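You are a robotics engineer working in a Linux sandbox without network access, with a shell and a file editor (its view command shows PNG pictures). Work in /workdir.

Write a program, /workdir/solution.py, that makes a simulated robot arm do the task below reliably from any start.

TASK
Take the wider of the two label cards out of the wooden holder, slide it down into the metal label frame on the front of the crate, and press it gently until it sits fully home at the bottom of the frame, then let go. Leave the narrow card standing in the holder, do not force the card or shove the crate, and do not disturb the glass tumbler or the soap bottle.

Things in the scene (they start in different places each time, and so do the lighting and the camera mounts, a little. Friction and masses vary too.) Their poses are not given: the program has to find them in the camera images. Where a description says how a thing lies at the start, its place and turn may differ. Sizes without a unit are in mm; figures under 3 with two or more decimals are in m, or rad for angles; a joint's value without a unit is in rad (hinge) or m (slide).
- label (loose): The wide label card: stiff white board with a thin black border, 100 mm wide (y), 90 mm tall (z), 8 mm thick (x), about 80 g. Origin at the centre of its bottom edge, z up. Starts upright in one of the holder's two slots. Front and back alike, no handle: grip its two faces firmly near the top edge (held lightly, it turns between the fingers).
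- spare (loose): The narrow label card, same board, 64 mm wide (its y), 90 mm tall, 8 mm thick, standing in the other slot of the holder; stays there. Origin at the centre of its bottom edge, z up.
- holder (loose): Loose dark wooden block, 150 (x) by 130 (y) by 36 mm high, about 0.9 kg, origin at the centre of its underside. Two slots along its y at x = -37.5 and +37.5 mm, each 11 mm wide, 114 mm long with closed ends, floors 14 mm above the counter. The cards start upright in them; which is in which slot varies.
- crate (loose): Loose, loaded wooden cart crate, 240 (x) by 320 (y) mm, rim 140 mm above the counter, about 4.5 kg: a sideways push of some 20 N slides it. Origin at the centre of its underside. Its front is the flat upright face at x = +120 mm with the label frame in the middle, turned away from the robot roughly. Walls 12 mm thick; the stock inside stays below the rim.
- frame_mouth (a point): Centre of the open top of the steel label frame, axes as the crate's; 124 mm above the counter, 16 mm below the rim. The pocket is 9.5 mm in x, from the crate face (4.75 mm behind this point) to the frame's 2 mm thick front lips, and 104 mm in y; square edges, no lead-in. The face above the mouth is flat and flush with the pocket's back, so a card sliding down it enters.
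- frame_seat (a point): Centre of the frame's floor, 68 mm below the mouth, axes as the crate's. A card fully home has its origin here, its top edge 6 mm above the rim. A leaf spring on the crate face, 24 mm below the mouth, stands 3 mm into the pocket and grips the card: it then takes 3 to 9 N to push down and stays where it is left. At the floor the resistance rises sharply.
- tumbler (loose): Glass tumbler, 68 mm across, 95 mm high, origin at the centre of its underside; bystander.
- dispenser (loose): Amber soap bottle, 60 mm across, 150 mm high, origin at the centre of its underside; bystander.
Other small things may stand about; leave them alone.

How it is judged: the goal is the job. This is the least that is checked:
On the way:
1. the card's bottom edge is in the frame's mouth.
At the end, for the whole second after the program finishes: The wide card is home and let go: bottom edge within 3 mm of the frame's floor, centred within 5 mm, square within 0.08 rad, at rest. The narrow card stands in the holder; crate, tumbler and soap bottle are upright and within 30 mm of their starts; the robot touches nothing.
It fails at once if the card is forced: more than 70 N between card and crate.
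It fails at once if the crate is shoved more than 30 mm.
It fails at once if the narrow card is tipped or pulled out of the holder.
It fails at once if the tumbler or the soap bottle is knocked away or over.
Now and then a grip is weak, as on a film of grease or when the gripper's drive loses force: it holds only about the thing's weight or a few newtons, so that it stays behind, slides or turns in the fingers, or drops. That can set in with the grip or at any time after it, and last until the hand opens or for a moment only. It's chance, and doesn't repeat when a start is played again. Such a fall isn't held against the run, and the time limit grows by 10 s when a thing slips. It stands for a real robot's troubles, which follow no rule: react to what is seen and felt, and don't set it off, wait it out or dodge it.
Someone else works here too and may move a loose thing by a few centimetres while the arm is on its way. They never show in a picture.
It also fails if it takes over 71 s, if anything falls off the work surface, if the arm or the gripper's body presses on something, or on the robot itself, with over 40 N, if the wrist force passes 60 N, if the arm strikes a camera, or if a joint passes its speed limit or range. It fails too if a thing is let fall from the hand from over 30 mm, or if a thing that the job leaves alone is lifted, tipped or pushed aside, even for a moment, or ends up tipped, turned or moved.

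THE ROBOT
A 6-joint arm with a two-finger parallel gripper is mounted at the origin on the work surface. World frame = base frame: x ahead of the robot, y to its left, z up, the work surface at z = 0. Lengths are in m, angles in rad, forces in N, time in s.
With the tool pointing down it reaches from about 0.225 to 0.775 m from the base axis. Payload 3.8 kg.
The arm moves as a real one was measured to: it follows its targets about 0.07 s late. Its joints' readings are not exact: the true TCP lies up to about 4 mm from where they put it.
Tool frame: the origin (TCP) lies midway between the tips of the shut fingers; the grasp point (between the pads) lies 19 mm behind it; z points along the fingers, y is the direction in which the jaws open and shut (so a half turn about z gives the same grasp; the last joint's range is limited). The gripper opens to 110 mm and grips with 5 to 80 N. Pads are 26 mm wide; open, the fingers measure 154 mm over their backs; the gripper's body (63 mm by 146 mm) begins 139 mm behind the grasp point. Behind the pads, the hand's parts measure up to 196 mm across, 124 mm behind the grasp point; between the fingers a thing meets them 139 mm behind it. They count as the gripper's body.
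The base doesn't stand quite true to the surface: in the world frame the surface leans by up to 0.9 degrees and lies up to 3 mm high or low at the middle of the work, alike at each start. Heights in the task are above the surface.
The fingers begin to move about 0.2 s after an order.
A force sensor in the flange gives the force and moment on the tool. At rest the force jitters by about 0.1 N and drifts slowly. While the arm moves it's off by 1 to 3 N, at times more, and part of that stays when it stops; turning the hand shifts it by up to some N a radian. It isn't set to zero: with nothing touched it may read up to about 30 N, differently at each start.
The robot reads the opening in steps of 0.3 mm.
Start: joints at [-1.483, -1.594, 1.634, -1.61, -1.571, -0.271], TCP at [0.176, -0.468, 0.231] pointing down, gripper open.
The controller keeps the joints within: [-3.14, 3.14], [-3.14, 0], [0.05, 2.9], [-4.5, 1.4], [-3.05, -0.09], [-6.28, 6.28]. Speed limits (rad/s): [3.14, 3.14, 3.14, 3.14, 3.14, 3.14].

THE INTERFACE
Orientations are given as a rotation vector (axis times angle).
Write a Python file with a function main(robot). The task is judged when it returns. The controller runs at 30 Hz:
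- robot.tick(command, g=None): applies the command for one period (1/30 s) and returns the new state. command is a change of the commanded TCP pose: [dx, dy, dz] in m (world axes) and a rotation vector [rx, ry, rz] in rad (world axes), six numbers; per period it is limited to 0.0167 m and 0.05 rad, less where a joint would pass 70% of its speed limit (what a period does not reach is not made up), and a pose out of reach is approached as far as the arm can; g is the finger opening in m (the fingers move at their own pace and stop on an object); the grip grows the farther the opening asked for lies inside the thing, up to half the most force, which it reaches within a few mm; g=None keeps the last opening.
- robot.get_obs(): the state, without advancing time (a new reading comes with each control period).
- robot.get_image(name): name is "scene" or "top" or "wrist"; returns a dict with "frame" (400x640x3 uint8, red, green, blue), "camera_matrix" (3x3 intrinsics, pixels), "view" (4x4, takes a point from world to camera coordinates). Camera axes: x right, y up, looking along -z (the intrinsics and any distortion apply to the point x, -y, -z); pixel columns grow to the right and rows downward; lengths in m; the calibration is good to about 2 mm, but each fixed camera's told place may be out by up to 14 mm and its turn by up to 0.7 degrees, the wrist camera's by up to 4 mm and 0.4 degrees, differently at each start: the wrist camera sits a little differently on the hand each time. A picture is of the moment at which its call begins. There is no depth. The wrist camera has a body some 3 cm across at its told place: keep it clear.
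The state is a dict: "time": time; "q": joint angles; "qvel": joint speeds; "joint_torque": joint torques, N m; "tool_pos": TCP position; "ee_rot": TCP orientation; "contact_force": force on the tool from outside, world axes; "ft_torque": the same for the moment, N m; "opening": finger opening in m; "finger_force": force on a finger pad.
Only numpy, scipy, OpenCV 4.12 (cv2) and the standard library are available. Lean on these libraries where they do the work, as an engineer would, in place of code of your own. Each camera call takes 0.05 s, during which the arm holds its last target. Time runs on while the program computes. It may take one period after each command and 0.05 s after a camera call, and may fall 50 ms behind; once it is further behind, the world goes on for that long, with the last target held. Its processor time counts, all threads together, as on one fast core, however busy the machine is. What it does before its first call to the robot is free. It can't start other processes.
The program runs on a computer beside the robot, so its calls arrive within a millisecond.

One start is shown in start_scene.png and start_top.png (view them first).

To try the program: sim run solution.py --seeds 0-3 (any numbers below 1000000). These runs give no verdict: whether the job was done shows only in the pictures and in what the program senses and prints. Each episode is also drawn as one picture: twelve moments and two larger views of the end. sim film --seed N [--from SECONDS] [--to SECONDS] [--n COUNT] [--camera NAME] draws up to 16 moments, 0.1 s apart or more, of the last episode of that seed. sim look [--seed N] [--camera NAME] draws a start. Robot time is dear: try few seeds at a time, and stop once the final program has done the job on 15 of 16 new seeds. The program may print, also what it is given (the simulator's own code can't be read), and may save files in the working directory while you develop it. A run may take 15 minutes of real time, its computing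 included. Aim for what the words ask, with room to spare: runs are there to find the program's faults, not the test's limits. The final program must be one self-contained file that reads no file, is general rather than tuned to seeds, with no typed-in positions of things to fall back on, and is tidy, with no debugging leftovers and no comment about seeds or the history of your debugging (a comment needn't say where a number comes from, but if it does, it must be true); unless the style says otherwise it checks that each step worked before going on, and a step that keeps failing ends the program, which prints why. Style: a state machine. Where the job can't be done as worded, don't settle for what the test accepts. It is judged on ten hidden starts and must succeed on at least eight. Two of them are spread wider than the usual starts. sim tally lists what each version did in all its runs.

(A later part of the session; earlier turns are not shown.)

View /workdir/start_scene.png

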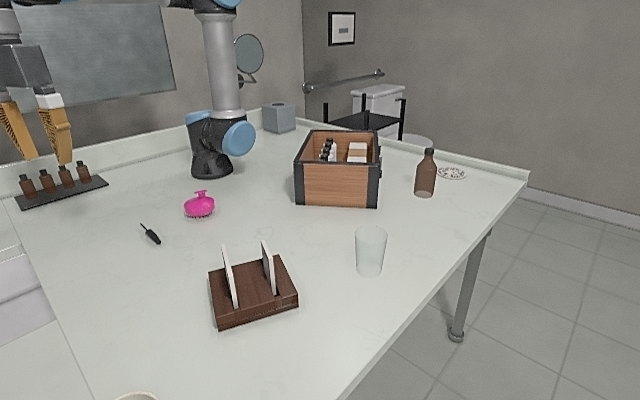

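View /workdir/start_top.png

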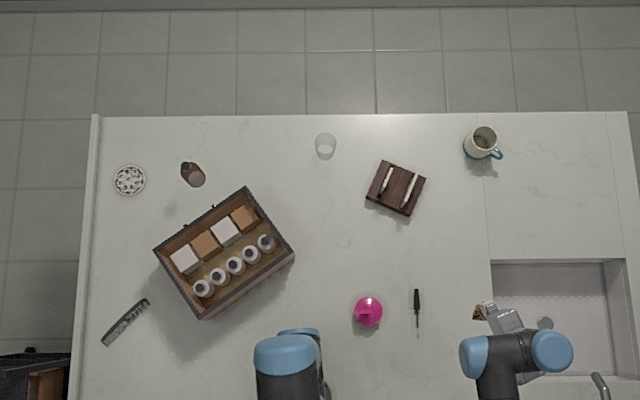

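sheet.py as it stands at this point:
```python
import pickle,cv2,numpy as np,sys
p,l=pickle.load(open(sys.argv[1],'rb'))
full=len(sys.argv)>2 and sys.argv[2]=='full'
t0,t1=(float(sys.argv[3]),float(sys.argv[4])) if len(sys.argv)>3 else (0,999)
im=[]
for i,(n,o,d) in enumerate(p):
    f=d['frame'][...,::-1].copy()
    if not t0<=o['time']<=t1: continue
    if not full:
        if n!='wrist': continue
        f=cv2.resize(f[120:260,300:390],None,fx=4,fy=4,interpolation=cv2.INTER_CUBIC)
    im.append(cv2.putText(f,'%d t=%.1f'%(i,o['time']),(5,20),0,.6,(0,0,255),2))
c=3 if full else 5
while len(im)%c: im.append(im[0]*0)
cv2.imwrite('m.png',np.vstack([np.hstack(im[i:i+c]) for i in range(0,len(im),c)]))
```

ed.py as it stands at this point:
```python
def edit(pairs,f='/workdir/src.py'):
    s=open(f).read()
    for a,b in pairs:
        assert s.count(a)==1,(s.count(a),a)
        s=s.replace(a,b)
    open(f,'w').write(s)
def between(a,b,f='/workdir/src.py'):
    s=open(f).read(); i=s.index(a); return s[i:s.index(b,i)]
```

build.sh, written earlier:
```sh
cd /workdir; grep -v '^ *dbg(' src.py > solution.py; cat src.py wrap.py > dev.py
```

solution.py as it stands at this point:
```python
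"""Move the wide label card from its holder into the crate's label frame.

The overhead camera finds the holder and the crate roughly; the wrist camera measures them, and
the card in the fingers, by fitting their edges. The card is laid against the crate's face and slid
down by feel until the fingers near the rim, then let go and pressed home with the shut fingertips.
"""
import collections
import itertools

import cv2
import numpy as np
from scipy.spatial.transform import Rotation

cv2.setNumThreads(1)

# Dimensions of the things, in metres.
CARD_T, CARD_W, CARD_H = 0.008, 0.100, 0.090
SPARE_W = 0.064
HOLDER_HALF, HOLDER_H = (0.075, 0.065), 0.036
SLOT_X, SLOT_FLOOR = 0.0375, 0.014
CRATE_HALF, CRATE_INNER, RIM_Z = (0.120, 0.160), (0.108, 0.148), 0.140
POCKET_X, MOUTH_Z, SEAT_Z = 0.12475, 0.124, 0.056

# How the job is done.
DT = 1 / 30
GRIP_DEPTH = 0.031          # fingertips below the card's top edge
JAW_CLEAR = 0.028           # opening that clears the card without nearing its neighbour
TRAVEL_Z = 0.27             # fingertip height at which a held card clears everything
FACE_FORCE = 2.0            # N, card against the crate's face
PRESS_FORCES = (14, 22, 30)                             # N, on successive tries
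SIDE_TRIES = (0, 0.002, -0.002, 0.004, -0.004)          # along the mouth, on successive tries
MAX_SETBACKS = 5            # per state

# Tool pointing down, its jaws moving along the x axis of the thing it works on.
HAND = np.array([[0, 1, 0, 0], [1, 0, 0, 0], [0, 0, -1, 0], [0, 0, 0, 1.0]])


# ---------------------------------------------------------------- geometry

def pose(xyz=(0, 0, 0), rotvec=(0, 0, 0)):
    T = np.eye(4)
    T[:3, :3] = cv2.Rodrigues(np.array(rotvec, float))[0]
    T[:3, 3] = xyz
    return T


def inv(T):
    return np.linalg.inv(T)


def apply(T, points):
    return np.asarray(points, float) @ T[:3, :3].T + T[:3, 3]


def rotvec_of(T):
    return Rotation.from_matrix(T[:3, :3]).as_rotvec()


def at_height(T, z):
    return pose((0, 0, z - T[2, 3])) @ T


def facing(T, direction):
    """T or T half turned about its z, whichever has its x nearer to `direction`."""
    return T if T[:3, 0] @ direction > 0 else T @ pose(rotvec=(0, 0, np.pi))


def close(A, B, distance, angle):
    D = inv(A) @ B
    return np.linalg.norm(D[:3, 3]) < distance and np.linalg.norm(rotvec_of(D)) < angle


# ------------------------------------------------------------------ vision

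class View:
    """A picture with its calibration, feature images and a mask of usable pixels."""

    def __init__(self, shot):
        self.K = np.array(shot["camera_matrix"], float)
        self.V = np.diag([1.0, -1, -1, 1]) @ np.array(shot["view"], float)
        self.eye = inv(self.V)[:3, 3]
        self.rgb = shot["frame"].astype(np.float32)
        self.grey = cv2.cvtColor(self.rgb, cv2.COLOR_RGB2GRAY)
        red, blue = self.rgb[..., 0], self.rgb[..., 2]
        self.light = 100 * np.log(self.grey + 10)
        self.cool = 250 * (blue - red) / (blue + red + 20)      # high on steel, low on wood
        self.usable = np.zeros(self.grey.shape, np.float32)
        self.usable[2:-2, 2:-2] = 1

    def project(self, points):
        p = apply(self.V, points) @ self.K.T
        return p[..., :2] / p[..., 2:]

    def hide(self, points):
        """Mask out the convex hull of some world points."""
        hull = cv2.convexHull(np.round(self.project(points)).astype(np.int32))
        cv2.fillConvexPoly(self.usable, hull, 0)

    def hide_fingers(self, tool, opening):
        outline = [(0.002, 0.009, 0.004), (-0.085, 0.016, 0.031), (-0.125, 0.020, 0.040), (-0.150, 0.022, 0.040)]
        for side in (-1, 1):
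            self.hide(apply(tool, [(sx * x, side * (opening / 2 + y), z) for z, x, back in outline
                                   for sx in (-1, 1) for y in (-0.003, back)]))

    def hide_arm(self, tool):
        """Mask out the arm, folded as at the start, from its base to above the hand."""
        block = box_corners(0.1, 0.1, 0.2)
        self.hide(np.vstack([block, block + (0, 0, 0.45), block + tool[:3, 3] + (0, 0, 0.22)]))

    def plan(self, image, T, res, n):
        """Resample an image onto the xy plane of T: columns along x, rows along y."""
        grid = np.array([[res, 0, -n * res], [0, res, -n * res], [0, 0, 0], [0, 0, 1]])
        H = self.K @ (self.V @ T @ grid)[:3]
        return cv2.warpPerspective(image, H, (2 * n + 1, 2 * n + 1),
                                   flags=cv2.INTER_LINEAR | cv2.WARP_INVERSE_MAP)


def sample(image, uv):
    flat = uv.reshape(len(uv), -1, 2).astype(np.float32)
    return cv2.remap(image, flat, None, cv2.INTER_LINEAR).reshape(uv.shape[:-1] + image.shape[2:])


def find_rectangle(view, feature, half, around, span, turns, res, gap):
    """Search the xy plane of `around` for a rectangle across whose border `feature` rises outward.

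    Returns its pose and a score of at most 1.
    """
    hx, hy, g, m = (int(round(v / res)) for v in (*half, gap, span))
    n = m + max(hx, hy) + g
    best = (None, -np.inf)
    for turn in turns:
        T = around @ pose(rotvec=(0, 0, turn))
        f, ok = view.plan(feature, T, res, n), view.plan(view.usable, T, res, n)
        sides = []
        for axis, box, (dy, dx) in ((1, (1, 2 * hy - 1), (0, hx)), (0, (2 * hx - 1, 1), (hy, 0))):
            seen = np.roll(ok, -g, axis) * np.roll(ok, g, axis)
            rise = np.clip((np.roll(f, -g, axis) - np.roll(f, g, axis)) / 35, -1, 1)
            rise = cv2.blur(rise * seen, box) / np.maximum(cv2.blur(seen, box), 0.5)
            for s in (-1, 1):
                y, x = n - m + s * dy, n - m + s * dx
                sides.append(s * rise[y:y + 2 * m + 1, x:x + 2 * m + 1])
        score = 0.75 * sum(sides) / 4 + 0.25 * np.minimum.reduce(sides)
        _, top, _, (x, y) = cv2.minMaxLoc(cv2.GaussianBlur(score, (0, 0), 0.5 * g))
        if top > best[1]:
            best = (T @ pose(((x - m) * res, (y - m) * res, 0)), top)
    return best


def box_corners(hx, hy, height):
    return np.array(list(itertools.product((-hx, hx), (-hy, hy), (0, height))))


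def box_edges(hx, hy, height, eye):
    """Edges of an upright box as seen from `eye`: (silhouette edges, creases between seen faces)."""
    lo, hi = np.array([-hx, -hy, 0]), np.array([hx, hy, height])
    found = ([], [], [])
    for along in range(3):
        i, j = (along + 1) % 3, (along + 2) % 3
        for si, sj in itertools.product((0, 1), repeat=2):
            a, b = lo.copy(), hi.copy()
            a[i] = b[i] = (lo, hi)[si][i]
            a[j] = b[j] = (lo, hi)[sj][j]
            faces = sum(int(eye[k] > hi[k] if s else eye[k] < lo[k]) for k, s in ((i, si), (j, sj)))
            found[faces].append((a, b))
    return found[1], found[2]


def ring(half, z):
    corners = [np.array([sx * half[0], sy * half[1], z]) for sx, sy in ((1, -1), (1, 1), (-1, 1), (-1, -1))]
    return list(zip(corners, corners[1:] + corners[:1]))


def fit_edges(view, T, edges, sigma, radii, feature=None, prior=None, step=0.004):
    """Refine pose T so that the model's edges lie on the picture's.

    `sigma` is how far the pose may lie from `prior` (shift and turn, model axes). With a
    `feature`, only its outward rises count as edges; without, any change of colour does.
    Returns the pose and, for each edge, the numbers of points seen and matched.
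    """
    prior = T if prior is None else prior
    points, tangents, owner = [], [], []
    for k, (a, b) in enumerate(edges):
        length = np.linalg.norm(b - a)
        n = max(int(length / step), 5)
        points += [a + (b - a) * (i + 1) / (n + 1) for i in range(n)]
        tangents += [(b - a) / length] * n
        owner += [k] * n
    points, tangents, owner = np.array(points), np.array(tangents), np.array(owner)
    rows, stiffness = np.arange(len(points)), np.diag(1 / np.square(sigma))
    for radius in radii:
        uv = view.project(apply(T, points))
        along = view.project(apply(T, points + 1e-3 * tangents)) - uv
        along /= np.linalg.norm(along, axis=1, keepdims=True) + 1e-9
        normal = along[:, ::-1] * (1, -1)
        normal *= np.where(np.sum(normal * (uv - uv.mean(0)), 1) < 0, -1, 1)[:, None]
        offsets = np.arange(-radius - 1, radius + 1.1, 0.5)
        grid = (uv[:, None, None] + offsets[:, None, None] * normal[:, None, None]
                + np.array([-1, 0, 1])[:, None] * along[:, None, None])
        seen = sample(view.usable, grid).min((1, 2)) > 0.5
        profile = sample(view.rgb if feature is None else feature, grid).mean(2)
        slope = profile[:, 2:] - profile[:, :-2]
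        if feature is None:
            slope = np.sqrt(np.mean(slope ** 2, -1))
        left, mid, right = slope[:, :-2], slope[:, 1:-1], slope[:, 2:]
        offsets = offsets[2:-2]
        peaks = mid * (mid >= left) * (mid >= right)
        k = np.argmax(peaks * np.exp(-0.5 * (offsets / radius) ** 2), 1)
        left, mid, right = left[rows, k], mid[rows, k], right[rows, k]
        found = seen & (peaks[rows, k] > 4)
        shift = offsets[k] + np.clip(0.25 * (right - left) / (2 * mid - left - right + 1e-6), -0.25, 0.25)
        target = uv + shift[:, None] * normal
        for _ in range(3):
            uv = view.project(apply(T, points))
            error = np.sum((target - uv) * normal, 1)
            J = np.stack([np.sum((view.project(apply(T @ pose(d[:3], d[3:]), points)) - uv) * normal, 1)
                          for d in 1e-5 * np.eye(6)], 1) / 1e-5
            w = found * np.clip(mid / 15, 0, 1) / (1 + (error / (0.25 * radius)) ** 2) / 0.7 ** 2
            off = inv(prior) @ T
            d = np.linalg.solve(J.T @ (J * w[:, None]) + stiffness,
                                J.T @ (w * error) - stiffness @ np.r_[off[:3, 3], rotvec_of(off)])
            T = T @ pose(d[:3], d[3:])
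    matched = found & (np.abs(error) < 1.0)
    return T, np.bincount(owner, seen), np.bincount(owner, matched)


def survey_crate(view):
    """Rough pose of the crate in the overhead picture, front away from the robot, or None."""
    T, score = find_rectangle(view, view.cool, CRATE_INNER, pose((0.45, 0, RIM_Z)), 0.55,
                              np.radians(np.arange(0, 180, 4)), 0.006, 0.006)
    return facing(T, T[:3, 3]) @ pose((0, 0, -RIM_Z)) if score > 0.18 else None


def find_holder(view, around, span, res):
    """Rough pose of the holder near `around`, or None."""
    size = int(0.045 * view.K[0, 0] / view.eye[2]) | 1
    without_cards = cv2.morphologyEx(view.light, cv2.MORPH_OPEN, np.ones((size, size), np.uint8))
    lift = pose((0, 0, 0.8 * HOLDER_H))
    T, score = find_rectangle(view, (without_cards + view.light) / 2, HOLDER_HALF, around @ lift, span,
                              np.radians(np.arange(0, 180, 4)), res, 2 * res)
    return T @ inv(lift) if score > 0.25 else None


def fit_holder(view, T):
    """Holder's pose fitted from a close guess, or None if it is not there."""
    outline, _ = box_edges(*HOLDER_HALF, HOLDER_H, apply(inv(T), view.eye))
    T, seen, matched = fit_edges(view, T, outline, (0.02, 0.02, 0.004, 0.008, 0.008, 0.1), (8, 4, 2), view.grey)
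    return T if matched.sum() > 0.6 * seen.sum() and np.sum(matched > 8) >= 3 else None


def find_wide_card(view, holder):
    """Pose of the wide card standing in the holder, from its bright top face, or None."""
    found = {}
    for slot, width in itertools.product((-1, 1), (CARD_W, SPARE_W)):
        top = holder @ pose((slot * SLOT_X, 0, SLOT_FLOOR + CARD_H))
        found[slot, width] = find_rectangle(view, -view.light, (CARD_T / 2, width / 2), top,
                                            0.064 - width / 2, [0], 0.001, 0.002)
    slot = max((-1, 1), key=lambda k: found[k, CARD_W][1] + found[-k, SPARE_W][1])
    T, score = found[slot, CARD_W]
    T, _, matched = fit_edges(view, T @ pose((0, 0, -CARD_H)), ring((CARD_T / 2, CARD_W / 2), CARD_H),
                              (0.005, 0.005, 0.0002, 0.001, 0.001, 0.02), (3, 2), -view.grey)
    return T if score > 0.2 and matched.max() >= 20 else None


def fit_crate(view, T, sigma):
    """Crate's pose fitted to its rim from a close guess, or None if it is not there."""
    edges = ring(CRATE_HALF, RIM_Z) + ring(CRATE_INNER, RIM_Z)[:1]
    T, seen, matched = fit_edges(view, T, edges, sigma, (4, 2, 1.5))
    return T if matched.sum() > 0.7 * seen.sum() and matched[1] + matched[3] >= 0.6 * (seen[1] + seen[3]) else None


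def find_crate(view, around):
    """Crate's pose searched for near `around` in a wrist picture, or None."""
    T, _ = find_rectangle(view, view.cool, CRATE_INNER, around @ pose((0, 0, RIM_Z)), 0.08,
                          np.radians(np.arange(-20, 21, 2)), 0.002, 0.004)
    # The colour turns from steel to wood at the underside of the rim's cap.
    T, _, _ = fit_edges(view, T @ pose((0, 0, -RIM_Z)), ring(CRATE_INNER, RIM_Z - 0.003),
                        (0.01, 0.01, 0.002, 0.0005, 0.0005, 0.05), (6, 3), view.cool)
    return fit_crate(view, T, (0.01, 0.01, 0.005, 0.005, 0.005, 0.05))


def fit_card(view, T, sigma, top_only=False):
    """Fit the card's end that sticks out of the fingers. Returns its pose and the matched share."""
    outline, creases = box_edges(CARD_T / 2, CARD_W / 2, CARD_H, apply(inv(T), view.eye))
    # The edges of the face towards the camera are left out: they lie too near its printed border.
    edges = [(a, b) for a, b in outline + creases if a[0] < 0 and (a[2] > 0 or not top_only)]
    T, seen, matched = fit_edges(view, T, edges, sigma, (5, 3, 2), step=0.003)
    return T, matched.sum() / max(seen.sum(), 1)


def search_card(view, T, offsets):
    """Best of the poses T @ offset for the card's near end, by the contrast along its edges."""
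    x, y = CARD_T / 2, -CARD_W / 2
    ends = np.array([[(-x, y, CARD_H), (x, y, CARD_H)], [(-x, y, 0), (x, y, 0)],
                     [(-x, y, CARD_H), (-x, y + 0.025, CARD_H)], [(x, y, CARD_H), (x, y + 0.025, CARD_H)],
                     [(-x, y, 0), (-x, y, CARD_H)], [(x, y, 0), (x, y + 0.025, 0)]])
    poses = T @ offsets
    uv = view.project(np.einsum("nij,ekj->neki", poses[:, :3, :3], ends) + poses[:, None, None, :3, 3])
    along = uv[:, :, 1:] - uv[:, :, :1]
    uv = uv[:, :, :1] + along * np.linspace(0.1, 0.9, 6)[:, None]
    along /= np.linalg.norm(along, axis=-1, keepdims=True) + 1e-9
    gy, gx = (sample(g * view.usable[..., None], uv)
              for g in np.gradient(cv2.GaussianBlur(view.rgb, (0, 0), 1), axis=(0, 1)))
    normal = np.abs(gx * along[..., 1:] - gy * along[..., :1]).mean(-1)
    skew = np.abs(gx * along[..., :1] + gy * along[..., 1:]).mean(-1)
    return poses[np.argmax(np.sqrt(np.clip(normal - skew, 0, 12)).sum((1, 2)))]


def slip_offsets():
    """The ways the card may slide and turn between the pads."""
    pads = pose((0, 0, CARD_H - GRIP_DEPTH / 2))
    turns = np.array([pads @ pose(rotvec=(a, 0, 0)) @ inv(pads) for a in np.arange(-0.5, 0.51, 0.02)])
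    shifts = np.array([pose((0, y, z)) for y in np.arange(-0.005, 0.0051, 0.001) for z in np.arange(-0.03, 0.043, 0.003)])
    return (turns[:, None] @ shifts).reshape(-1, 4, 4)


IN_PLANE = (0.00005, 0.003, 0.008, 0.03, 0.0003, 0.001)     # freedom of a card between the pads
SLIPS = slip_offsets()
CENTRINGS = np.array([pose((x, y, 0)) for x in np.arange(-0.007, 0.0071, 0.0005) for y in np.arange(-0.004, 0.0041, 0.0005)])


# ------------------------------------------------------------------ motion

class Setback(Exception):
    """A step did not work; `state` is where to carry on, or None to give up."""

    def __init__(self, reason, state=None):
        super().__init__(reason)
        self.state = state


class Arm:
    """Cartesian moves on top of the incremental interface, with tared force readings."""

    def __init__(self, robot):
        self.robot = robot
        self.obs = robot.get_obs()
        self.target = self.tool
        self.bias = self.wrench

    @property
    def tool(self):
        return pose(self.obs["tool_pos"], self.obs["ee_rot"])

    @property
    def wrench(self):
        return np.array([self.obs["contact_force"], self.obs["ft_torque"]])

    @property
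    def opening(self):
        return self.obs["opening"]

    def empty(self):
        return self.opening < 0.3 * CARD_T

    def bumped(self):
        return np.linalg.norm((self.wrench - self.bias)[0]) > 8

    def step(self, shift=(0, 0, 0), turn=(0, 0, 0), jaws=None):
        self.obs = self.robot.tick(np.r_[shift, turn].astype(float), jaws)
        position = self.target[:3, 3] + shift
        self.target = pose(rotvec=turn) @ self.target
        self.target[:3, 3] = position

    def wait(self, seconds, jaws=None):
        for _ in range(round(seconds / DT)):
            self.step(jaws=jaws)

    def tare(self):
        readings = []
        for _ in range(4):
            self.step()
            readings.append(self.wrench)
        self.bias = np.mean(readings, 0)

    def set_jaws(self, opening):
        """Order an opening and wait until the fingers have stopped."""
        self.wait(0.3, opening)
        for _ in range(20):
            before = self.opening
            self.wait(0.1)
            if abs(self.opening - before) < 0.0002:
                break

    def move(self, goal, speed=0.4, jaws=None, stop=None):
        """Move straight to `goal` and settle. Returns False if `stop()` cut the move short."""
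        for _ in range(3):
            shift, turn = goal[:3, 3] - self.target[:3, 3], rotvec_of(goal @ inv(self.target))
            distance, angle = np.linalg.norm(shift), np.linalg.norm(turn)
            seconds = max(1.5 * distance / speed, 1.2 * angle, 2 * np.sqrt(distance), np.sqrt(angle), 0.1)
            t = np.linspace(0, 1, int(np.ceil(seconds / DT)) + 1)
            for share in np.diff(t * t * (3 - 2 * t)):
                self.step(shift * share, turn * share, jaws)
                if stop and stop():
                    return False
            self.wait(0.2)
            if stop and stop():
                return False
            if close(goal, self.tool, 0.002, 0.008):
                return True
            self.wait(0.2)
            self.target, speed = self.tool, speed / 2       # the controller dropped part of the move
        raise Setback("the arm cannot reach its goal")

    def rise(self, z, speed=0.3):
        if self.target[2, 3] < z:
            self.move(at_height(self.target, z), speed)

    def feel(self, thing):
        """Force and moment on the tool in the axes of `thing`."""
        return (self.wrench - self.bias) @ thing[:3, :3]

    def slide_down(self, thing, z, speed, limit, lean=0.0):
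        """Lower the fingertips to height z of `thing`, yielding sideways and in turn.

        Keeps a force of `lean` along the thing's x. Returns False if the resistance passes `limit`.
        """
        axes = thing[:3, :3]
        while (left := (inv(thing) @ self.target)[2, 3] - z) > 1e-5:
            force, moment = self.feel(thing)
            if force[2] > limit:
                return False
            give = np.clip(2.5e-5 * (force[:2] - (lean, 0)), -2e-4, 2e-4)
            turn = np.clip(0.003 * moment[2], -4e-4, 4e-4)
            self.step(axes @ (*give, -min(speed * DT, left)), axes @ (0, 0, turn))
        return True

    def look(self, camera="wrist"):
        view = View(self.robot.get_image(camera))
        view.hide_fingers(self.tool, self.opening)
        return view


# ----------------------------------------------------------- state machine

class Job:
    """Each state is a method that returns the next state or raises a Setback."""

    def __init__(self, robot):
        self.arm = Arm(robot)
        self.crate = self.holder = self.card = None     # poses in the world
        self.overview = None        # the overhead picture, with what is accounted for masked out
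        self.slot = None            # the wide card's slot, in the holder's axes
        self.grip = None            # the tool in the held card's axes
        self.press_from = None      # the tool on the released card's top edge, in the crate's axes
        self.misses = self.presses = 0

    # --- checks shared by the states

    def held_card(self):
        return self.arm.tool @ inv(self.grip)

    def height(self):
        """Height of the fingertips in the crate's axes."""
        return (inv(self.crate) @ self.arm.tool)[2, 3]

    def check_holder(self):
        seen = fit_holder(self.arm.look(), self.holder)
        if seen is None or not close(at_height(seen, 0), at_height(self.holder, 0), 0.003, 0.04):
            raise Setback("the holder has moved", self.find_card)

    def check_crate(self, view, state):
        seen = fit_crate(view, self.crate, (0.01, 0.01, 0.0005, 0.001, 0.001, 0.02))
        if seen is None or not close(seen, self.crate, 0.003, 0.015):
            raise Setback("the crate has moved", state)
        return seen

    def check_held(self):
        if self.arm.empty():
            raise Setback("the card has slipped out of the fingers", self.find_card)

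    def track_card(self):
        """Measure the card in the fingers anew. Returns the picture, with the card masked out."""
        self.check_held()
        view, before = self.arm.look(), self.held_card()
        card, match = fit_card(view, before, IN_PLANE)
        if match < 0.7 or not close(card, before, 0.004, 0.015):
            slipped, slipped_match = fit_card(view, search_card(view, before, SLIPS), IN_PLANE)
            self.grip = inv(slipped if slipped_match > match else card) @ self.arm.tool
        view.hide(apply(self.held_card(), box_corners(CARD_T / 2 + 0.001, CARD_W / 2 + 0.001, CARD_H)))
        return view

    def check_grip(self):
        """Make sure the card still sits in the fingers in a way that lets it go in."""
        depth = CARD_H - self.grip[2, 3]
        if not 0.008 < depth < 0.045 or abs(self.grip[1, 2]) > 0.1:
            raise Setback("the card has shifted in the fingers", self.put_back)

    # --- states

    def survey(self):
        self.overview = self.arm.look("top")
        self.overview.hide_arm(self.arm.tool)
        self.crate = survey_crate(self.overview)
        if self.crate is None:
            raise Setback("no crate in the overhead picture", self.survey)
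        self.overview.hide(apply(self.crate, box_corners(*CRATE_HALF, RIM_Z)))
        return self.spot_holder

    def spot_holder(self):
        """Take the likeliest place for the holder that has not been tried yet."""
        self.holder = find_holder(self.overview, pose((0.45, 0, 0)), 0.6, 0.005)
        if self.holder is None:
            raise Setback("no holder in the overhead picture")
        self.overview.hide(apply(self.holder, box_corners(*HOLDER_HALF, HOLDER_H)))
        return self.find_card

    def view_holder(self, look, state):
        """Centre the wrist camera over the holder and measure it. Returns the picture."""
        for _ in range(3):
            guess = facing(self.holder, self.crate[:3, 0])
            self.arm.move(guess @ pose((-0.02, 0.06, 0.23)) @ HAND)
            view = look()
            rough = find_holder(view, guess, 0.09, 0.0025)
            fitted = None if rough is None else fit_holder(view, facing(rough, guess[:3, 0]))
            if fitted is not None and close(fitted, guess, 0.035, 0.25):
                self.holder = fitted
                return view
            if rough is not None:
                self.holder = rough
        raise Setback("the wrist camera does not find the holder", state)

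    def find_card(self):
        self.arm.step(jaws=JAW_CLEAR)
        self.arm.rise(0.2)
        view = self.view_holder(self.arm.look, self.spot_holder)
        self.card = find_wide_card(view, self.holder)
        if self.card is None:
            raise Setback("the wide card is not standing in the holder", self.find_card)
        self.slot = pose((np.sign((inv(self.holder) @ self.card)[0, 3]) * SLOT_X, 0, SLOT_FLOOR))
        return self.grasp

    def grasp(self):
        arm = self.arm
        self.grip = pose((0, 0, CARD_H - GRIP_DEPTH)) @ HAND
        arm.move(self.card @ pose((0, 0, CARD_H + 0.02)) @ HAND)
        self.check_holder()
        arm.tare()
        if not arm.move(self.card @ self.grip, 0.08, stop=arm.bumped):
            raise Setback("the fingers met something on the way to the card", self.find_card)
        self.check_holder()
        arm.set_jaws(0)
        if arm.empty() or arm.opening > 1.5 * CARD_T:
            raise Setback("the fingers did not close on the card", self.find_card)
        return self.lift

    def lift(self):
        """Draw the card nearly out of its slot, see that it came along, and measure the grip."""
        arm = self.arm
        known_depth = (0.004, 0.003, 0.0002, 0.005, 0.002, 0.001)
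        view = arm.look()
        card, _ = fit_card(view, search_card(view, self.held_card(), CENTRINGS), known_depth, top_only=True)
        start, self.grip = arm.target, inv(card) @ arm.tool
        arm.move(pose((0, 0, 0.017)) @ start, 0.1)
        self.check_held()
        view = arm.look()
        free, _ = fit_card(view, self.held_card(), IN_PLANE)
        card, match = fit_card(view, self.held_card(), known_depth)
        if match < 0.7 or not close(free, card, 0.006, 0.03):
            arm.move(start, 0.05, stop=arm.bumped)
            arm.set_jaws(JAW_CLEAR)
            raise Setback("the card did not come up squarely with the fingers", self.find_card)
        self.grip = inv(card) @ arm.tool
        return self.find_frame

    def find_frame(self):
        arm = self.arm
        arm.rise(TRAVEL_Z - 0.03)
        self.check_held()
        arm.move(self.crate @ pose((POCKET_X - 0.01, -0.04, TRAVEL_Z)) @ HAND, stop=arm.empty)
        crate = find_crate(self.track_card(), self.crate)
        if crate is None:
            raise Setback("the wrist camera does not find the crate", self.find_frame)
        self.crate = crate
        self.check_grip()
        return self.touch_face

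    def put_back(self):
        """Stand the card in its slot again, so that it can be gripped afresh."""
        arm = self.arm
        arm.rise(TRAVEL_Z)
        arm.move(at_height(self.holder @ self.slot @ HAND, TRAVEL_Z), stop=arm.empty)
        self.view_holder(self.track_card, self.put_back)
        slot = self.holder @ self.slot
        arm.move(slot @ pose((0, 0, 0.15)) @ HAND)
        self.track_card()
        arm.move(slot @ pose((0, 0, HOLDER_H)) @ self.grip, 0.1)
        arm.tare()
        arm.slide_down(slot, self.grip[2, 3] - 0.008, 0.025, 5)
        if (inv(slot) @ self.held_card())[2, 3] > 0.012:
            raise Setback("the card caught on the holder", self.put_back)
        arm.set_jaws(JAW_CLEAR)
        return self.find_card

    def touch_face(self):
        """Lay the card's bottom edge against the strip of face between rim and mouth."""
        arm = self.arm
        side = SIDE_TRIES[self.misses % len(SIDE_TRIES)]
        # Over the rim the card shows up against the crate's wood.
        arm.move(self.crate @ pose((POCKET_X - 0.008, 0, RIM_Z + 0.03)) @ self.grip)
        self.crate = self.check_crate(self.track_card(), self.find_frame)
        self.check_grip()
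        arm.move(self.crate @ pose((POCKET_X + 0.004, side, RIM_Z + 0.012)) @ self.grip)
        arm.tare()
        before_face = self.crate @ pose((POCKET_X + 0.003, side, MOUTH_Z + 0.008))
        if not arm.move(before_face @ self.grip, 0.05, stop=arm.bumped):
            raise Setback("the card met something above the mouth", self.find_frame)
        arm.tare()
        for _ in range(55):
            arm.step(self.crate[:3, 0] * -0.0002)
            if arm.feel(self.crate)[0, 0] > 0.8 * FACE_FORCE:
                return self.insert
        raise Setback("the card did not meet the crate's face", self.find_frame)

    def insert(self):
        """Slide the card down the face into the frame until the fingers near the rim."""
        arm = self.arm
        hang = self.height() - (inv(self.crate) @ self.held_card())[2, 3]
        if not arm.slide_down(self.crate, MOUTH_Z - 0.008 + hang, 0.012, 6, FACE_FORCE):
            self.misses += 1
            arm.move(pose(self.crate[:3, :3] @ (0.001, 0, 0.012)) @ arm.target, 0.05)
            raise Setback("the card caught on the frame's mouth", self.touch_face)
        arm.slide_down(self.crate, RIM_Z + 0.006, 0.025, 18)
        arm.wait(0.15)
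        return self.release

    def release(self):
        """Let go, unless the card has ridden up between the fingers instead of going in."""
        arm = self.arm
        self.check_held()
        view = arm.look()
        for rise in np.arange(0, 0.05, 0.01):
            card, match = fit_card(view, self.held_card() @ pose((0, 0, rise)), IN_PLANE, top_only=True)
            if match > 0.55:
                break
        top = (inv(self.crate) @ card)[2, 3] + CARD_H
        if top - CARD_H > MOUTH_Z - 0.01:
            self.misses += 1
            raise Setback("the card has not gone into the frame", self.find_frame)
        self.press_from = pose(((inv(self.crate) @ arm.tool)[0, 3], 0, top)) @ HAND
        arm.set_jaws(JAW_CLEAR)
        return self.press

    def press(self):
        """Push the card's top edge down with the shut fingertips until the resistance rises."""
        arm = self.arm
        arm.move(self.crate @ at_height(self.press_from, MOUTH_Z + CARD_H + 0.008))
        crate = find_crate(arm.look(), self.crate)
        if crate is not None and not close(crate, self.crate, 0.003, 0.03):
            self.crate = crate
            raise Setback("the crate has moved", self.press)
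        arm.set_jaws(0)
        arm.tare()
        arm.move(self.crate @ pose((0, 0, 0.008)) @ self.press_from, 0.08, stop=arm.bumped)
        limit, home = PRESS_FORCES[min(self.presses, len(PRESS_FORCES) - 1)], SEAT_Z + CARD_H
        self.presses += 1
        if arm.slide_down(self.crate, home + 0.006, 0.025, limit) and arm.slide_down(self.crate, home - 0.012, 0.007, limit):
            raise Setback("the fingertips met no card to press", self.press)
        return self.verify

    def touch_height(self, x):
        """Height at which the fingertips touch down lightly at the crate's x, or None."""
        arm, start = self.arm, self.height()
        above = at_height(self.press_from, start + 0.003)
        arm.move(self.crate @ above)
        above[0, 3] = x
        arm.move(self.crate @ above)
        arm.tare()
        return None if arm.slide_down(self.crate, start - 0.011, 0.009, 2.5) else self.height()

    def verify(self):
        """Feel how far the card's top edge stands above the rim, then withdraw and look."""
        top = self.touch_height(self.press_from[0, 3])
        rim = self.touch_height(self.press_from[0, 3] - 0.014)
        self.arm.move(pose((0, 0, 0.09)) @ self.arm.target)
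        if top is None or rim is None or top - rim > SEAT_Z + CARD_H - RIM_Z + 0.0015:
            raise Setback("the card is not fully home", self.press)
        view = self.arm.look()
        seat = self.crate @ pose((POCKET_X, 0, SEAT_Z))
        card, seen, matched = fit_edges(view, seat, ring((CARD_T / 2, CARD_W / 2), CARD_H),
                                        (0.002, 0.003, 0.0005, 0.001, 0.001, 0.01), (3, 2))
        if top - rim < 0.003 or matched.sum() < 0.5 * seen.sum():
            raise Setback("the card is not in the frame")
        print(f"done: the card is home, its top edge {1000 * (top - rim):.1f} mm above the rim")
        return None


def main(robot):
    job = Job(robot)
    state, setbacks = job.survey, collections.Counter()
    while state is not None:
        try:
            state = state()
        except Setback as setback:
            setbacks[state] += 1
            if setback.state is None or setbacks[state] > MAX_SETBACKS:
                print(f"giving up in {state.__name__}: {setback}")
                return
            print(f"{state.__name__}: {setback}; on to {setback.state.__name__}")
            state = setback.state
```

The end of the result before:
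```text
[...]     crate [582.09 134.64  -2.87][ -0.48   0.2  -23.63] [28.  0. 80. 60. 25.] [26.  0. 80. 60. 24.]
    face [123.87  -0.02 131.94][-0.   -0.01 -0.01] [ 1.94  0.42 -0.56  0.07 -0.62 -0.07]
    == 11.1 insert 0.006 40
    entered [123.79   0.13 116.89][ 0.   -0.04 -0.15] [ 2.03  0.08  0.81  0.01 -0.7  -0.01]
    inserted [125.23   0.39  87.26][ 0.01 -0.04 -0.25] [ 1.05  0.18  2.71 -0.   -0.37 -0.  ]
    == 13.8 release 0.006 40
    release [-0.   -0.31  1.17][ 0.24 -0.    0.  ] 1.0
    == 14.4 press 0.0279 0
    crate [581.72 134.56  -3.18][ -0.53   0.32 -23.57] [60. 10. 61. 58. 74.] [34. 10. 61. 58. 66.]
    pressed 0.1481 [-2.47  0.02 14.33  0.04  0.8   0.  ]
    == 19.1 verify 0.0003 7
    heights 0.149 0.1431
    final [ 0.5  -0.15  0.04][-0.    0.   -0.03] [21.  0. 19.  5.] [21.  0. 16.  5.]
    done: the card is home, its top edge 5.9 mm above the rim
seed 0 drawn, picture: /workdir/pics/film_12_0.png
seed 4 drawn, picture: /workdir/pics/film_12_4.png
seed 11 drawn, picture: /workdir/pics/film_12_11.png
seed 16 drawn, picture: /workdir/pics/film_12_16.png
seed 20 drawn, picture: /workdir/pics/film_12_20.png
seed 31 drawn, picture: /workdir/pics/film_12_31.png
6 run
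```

```bash
cd /workdir; cat > ff.py <<'E'
import pickle,sys,numpy as np
for f in sys.argv[1:]:
    p,l=pickle.load(open(f,'rb')); last=None; out=[]
    for o,c,g in l:
        k=(round(o['finger_force']),round(o['opening']*1e3,1))
        if k!=last and k[1]<9: out.append('%.2f:%d/%.1f'%(o['time'],*k))
        last=k
    print(f,' '.join(out))
E
python3 ff.py data/run_88521575.pkl data/run_88521608.pkl; python3 sheet.py data/run_88521575.pkl
```

View /workdir/m.png

View /workdir/pics/film_12_16.png

```text
data/run_88521575.pkl 4.55:19/7.1 4.58:40/6.0 5.65:22/6.7 5.68:9/7.4 5.72:7/7.7 5.75:7/7.4 5.78:40/5.7 16.28:0/6.7 16.32:0/3.4 16.35:0/1.7 16.38:0/0.7 16.42:0/0.3 18.15:1/0.3 20.55:2/0.3 20.65:3/0.3 20.75:4/0.3 20.85:5/0.3 20.88:6/0.3 20.92:7/0.3 20.95:8/0.3 21.05:9/0.3 21.12:7/0.3 21.15:5/0.3 21.18:2/0.3 21.22:0/0.3 21.95:1/0.3 22.02:2/0.3 22.12:1/0.3 22.15:0/0.3 23.95:1/0.3 24.02:2/0.3 24.05:1/0.3 24.08:0/0.3
data/run_88521608.pkl 5.86:21/7.1 5.89:40/6.0 16.73:0/6.7 16.76:0/3.4 16.79:0/1.7 16.82:0/0.7 16.86:0/0.3 18.39:1/0.3 20.52:2/0.3 20.56:3/0.3 20.59:4/0.3 20.66:5/0.3 20.69:6/0.3 20.76:7/0.3 20.79:8/0.3 20.82:7/0.3 20.86:4/0.3 20.89:1/0.3 20.93:0/0.3 21.86:1/0.3 21.89:2/0.3 21.93:3/0.3 21.96:2/0.3 21.99:0/0.3 23.86:1/0.3 23.89:2/0.3 23.93:1/0.3 23.96:0/0.3
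```

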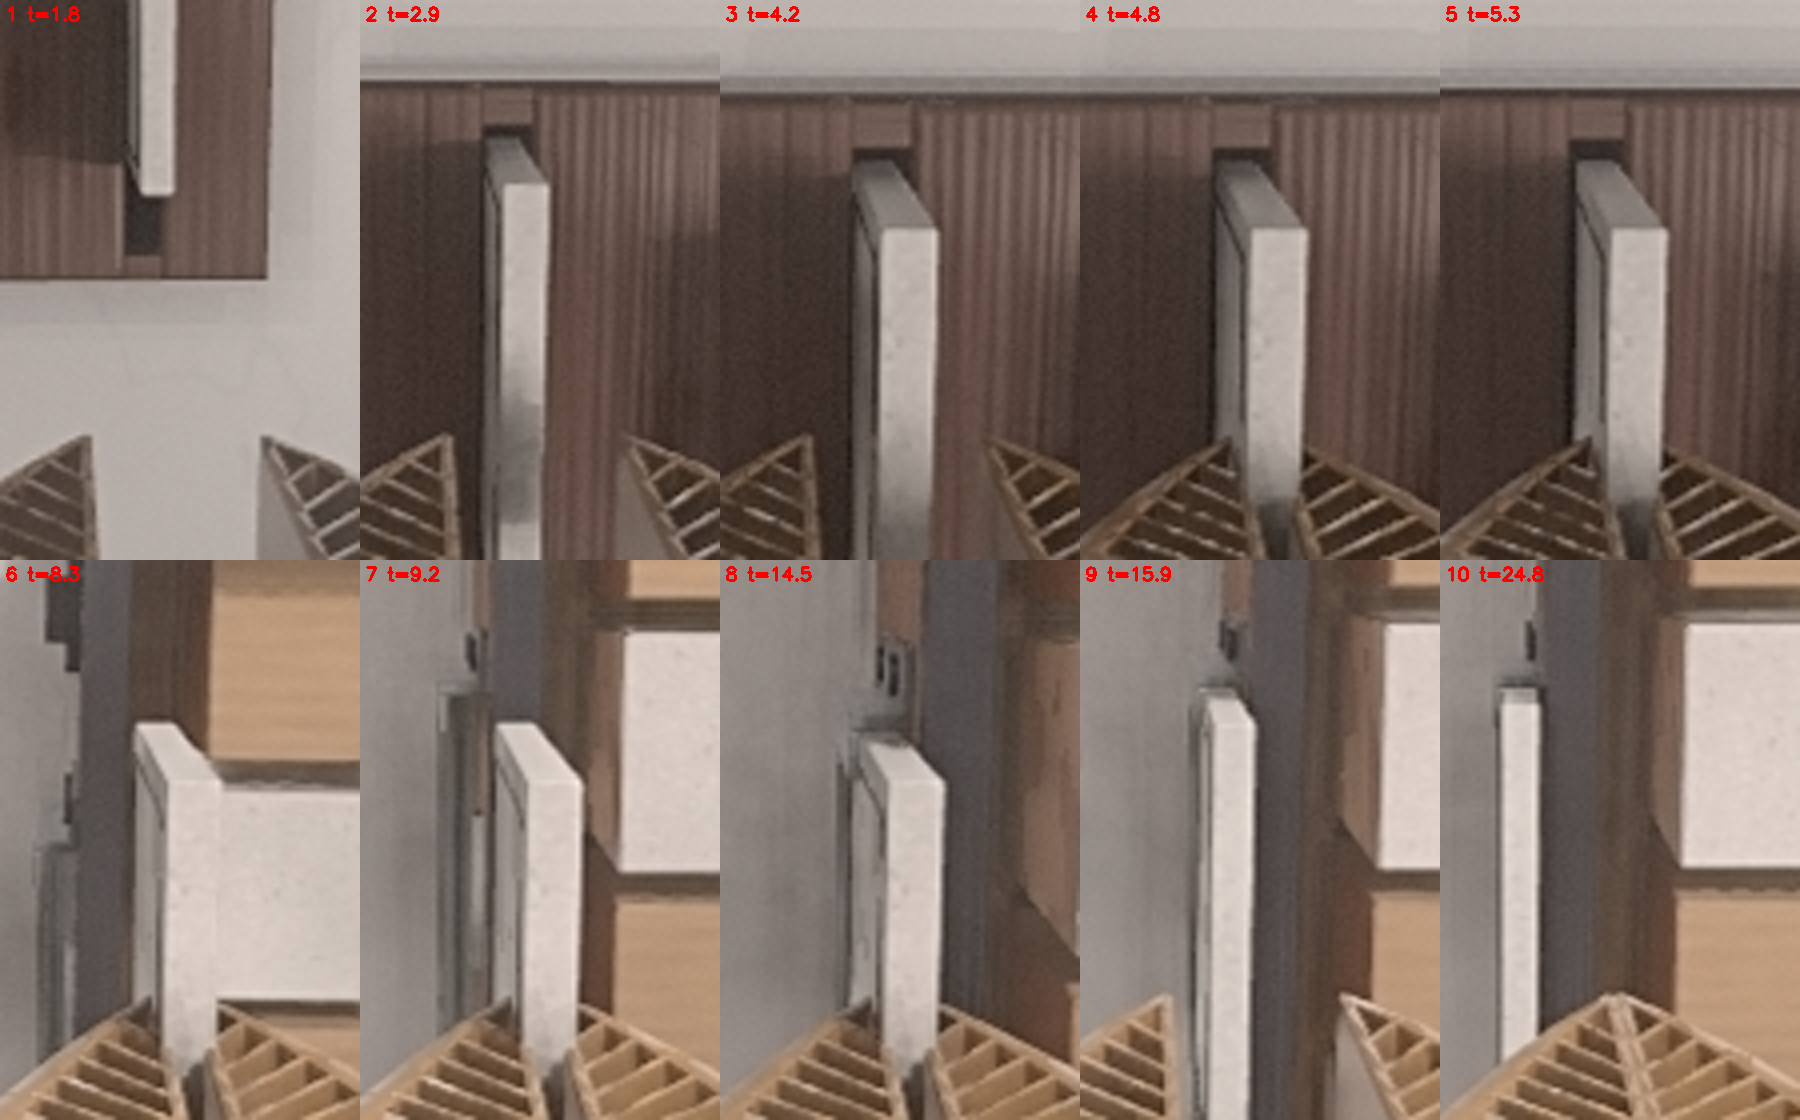

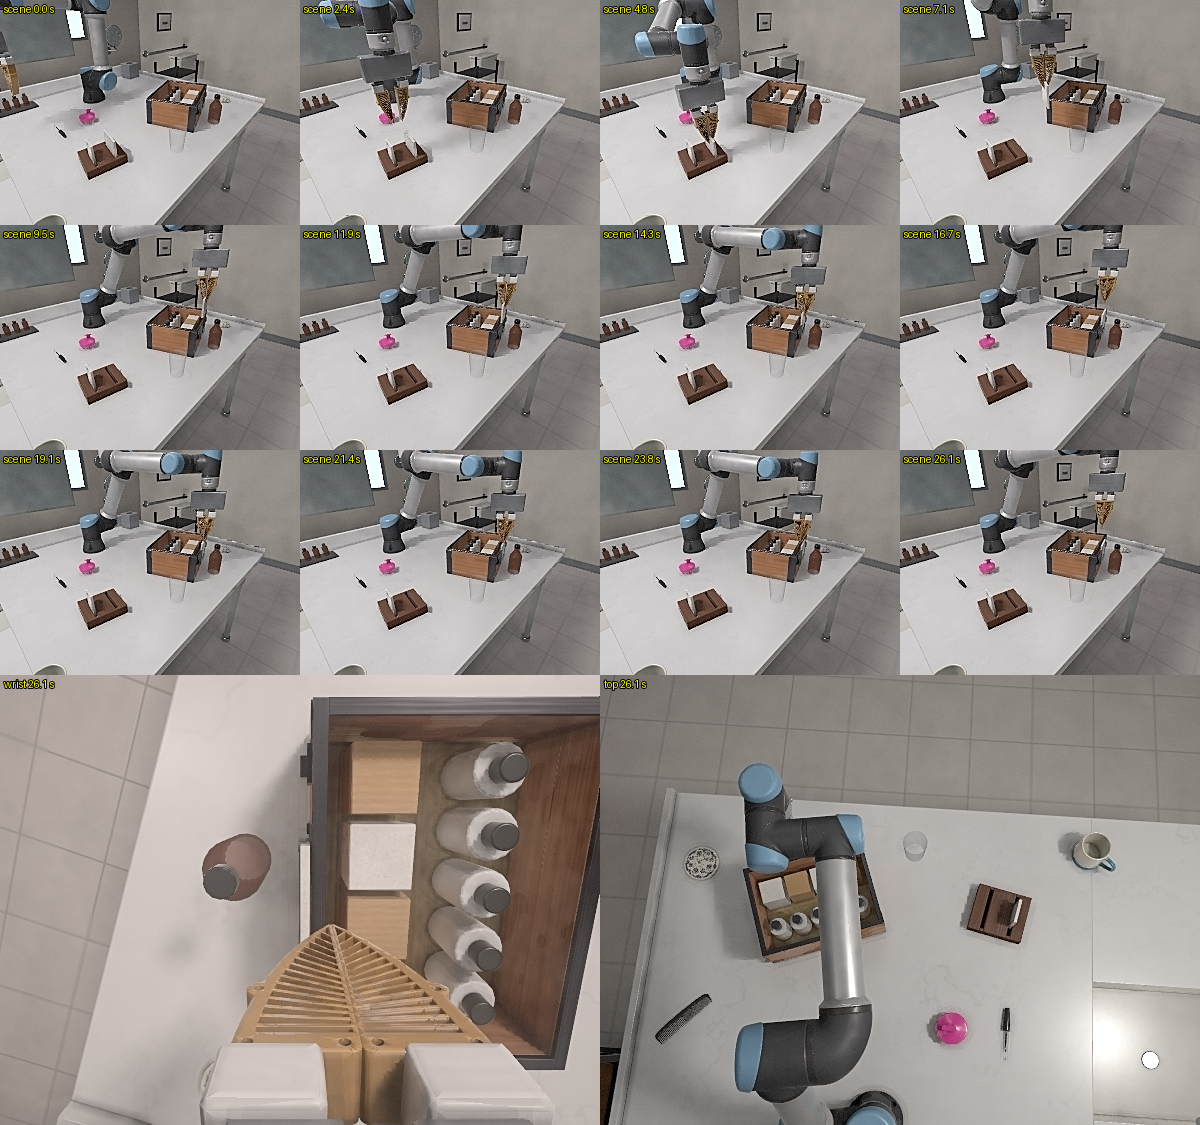

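```bash
cd /workdir; python3 - <<'E'
from ed import *
edit([
("at_height(self.holder, 0), 0.003, 0.04)","at_height(self.holder, 0), 0.005, 0.04)"),
("(POCKET_X - 0.01, -0.04, TRAVEL_Z)","(POCKET_X - 0.002, -0.04, TRAVEL_Z)"),
('''    def bumped(self):''','''    def slack(self):
        return self.empty() or self.obs["finger_force"] < 20

    def bumped(self):'''),
("if arm.empty() or arm.opening > 1.5 * CARD_T:\n            raise Setback(\"the fingers did not close on the card\"","if arm.slack() or arm.opening > 1.5 * CARD_T:\n            arm.set_jaws(JAW_CLEAR)\n            raise Setback(\"the fingers did not close firmly on the card\""),
(between("    def lift(self)","    def find_frame"),'''    def lift(self):
        """Draw the card out of its slot, measuring the grip against the dark holder on the way."""
        arm = self.arm
        view = arm.look()
        card, _ = fit_card(view, search_card(view, self.held_card(), CENTRINGS), KNOWN_DEPTH, top_only=True)
        dbg('closed', inv(self.held_card()) @ card)
        self.card, self.grip = card, inv(card) @ arm.tool
        if not arm.move(pose((0, 0, 0.017)) @ arm.target, 0.1, stop=arm.slack):
            raise Setback("the grip has gone slack", self.set_down)
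        view = arm.look()
        free, _ = fit_card(view, self.held_card(), IN_PLANE)
        card, match = fit_card(view, self.held_card(), KNOWN_DEPTH)
        dbg('lift', inv(self.held_card()) @ card, match, inv(self.held_card()) @ free)
        if match < 0.7 or not close(free, card, 0.006, 0.03):
            raise Setback("the card did not come up squarely with the fingers", self.set_down)
        self.grip = inv(card) @ arm.tool
        if not arm.move(at_height(arm.target, TRAVEL_Z - 0.03), 0.2, stop=arm.slack):
            raise Setback("the grip has gone slack", self.set_down)
        return self.find_frame

    def set_down(self):
        """Lower the card straight back into the slot below it and let go."""
        arm = self.arm
        arm.move(at_height(arm.target, min(arm.target[2, 3], (self.card @ self.grip)[2, 3] + 0.032)))
        arm.tare()
        arm.slide_down(self.card, self.grip[2, 3] - 0.003, 0.03, 5)
        arm.set_jaws(JAW_CLEAR)
        return self.find_card

'''),
("SLIPS = slip_offsets()","KNOWN_DEPTH = (0.004, 0.003, 0.0002, 0.005, 0.002, 0.001)   # that of a fresh grip, camera error included\nSLIPS = slip_offsets()"),
])
E
sh build.sh
cat > inj1.py <<'E'

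# fault injection: stays behind, forced put-back, miss at the mouth, loose during insertion
SIDE_TRIES=(0.004,0.0)
_n=collections.Counter()
_lift,_cg,_sd=Job.lift,Job.check_grip,Arm.slide_down
def lift(s):
    _n['l']+=1
    if _n['l']==1:
        s.arm.wait(.4,.0086); s.arm.slack=lambda:False
    elif _n['l']==2:
        s.arm.slack=lambda:s.arm.tool[2,3]>.14
    try: return _lift(s)
    finally: s.arm.__dict__.pop('slack',None)
def cg(s):
    _n['c']+=1
    if _n['c']==1: raise Setback('INJECTED',s.put_back)
    _cg(s)
def sd(s,thing,z,speed,limit,lean=0.):
    if limit==18: s.wait(.3,.0085)
    return _sd(s,thing,z,speed,limit,lean)
Job.lift,Job.check_grip,Arm.slide_down=lift,cg,sd
E
cat dev.py inj1.py > test1.py; sim run test1.py --seeds 2
```

```text
seed 2: ran (55.18 s, 0.17 s of it while the program computed)
  peaks (forces smoothed over 0.04 s; joint_speed as a share of its limit): {'wrist_N': 34.42, 'joint_speed': 0.58}
  printed:
    LOG data/run_88623776.pkl
    == 0.0 survey 0.1105 0
    == 0.0 spot_holder 0.1105 0
    == 0.0 find_card 0.1105 0
    holder [ 450.15 -212.49    1.35][ 0.02  0.24 48.78]
    cards {(-1, 0.1): 0.27, (-1, 0.064): 0.69, (1, 0.1): 0.9, (1, 0.064): 0.56}
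    card [38.65  0.89 13.97][-0.    0.   -0.01] [25.  5. 25.  5.]
    == 1.9 grasp 0.0279 0
    holder check [1.87 1.8  0.9 ][ 0.36 -0.02  0.01]
    holder check [1.97 1.32 0.77][ 0.23 -0.09  0.47]
    == 4.7 lift 0.006 40
    closed [-0.45  0.1  -0.  ][ 0.01 -0.    0.  ]
    lift [ 2.03 -1.73 -0.01][ 0.41 -0.02 -0.  ] 0.98 [  0.01   0.67 -17.39][ 0.29 -0.    0.01]
    lift: the card did not come up squarely with the fingers; on to set_down
    == 5.7 set_down 0.0087 0
    == 7.4 find_card 0.0279 0
    holder [ 449.76 -212.42    1.39][ 0.07  0.25 48.82]
    cards {(-1, 0.1): 0.19, (-1, 0.064): 0.7, (1, 0.1): 0.88, (1, 0.064): 0.53}
    card [37.55  0.97 13.98][-0.   -0.    0.03] [25.  5. 25.  5.]
    == 9.2 grasp 0.0279 0
    holder check [2.02 0.82 0.86][0.37 0.07 0.06]
    holder check [2.27 1.5  0.75][ 0.54  0.08 -0.09]
    == 12.1 lift 0.006 40
    closed [-0.53 -0.22 -0.  ][ 0. -0. -0.]
    lift [-0.01  0.19 -0.  ][ 0.13 -0.01 -0.  ] 1.0 [-0.    0.23  0.23][ 0.2  0.  -0. ]
    lift: the grip has gone slack; on to set_down
    == 13.2 set_down 0.006 40
    == 15.7 find_card 0.0279 0
    holder [ 449.43 -214.43    1.37][ 0.12  0.18 48.47]
    cards {(-1, 0.1): 0.17, (-1, 0.064): 0.71, (1, 0.1): 0.9, (1, 0.064): 0.55}
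    card [37.33  1.63 13.98][-0.   -0.    0.09] [25.  5. 25.  5.]
    == 17.5 grasp 0.0279 0
    holder check [1.93 1.16 0.64][0.04 0.01 0.38]
    holder check [2.52 1.52 1.07][ 0.32 -0.04  0.13]
    == 20.4 lift 0.006 40
    closed [-0.62 -0.28  0.  ][-0.01 -0.   -0.  ]
    lift [-0.01  0.19 -0.  ][ 0.15  0.01 -0.  ] 1.0 [-0.    0.24 -0.09][ 0.2  0.  -0. ]
    == 22.3 find_frame 0.006 40
    track [-0.    0.08 -0.63][ 0.11  0.   -0.  ] 0.94
    crate [507.63 128.4    3.08][ -0.41   0.04 -15.07] [20.  0. 78. 60. 20.] [14.  0. 78. 56. 20.]
    find_frame: INJECTED; on to put_back
    == 23.8 put_back 0.006 40
    track [ 0.    0.28 -1.48][ 0.01  0.   -0.  ] 0.94
    holder [ 447.75 -215.88    1.53][ 0.06  0.4  48.62]
    track [-0.    0.05 -0.5 ][-0.02  0.   -0.01] 1.0
    put_back: the card caught on the holder; on to put_back
    == 29.1 put_back 0.006 40
    track [ 0.    0.4  -1.12][ 0.12 -0.    0.  ] 0.96
    holder [ 447.98 -216.37    1.09][ 0.08  0.58 48.55]
    track [-0.    0.14 -0.73][ 0.02  0.   -0.  ] 1.0
    put_back: the card caught on the holder; on to put_back
    == 34.0 put_back 0.006 40
    track [ 0.    0.24 -0.82][0.03 0.   0.  ] 0.94
    holder [ 447.96 -216.34    1.25][ 0.11  0.71 48.44]
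    track [-0.    0.02 -0.37][-0.02  0.   -0.01] 1.0
    put_back: the card caught on the holder; on to put_back
    == 39.0 put_back 0.006 40
    track [ 0.    0.26 -0.84][ 0.05 -0.    0.  ] 0.9
    holder [ 448.31 -216.67    1.08][ 0.13  0.87 48.35]
    track [-0.   -0.01 -0.46][-0.05  0.   -0.01] 1.0
    put_back: the card caught on the holder; on to put_back
    == 44.0 put_back 0.006 40
    track [ 0.    0.22 -0.94][0. 0. 0.] 0.96
    holder [ 448.41 -216.73    1.3 ][ 0.15  0.94 48.17]
    track [-0.   -0.02 -0.42][-0.06  0.   -0.01] 1.0
    put_back: the card caught on the holder; on to put_back
    == 49.0 put_back 0.006 40
    track [ 0.    0.24 -0.92][0.01 0.   0.  ] 0.94
    holder [ 448.68 -217.08    1.05][ 0.12  1.08 48.12]
    track [-0.    0.   -0.25][-0.05  0.   -0.01] 1.0
    giving up in put_back: the card caught on the holder
seed 2 drawn, picture: /workdir/pics/film_13_2.png
1 run
```

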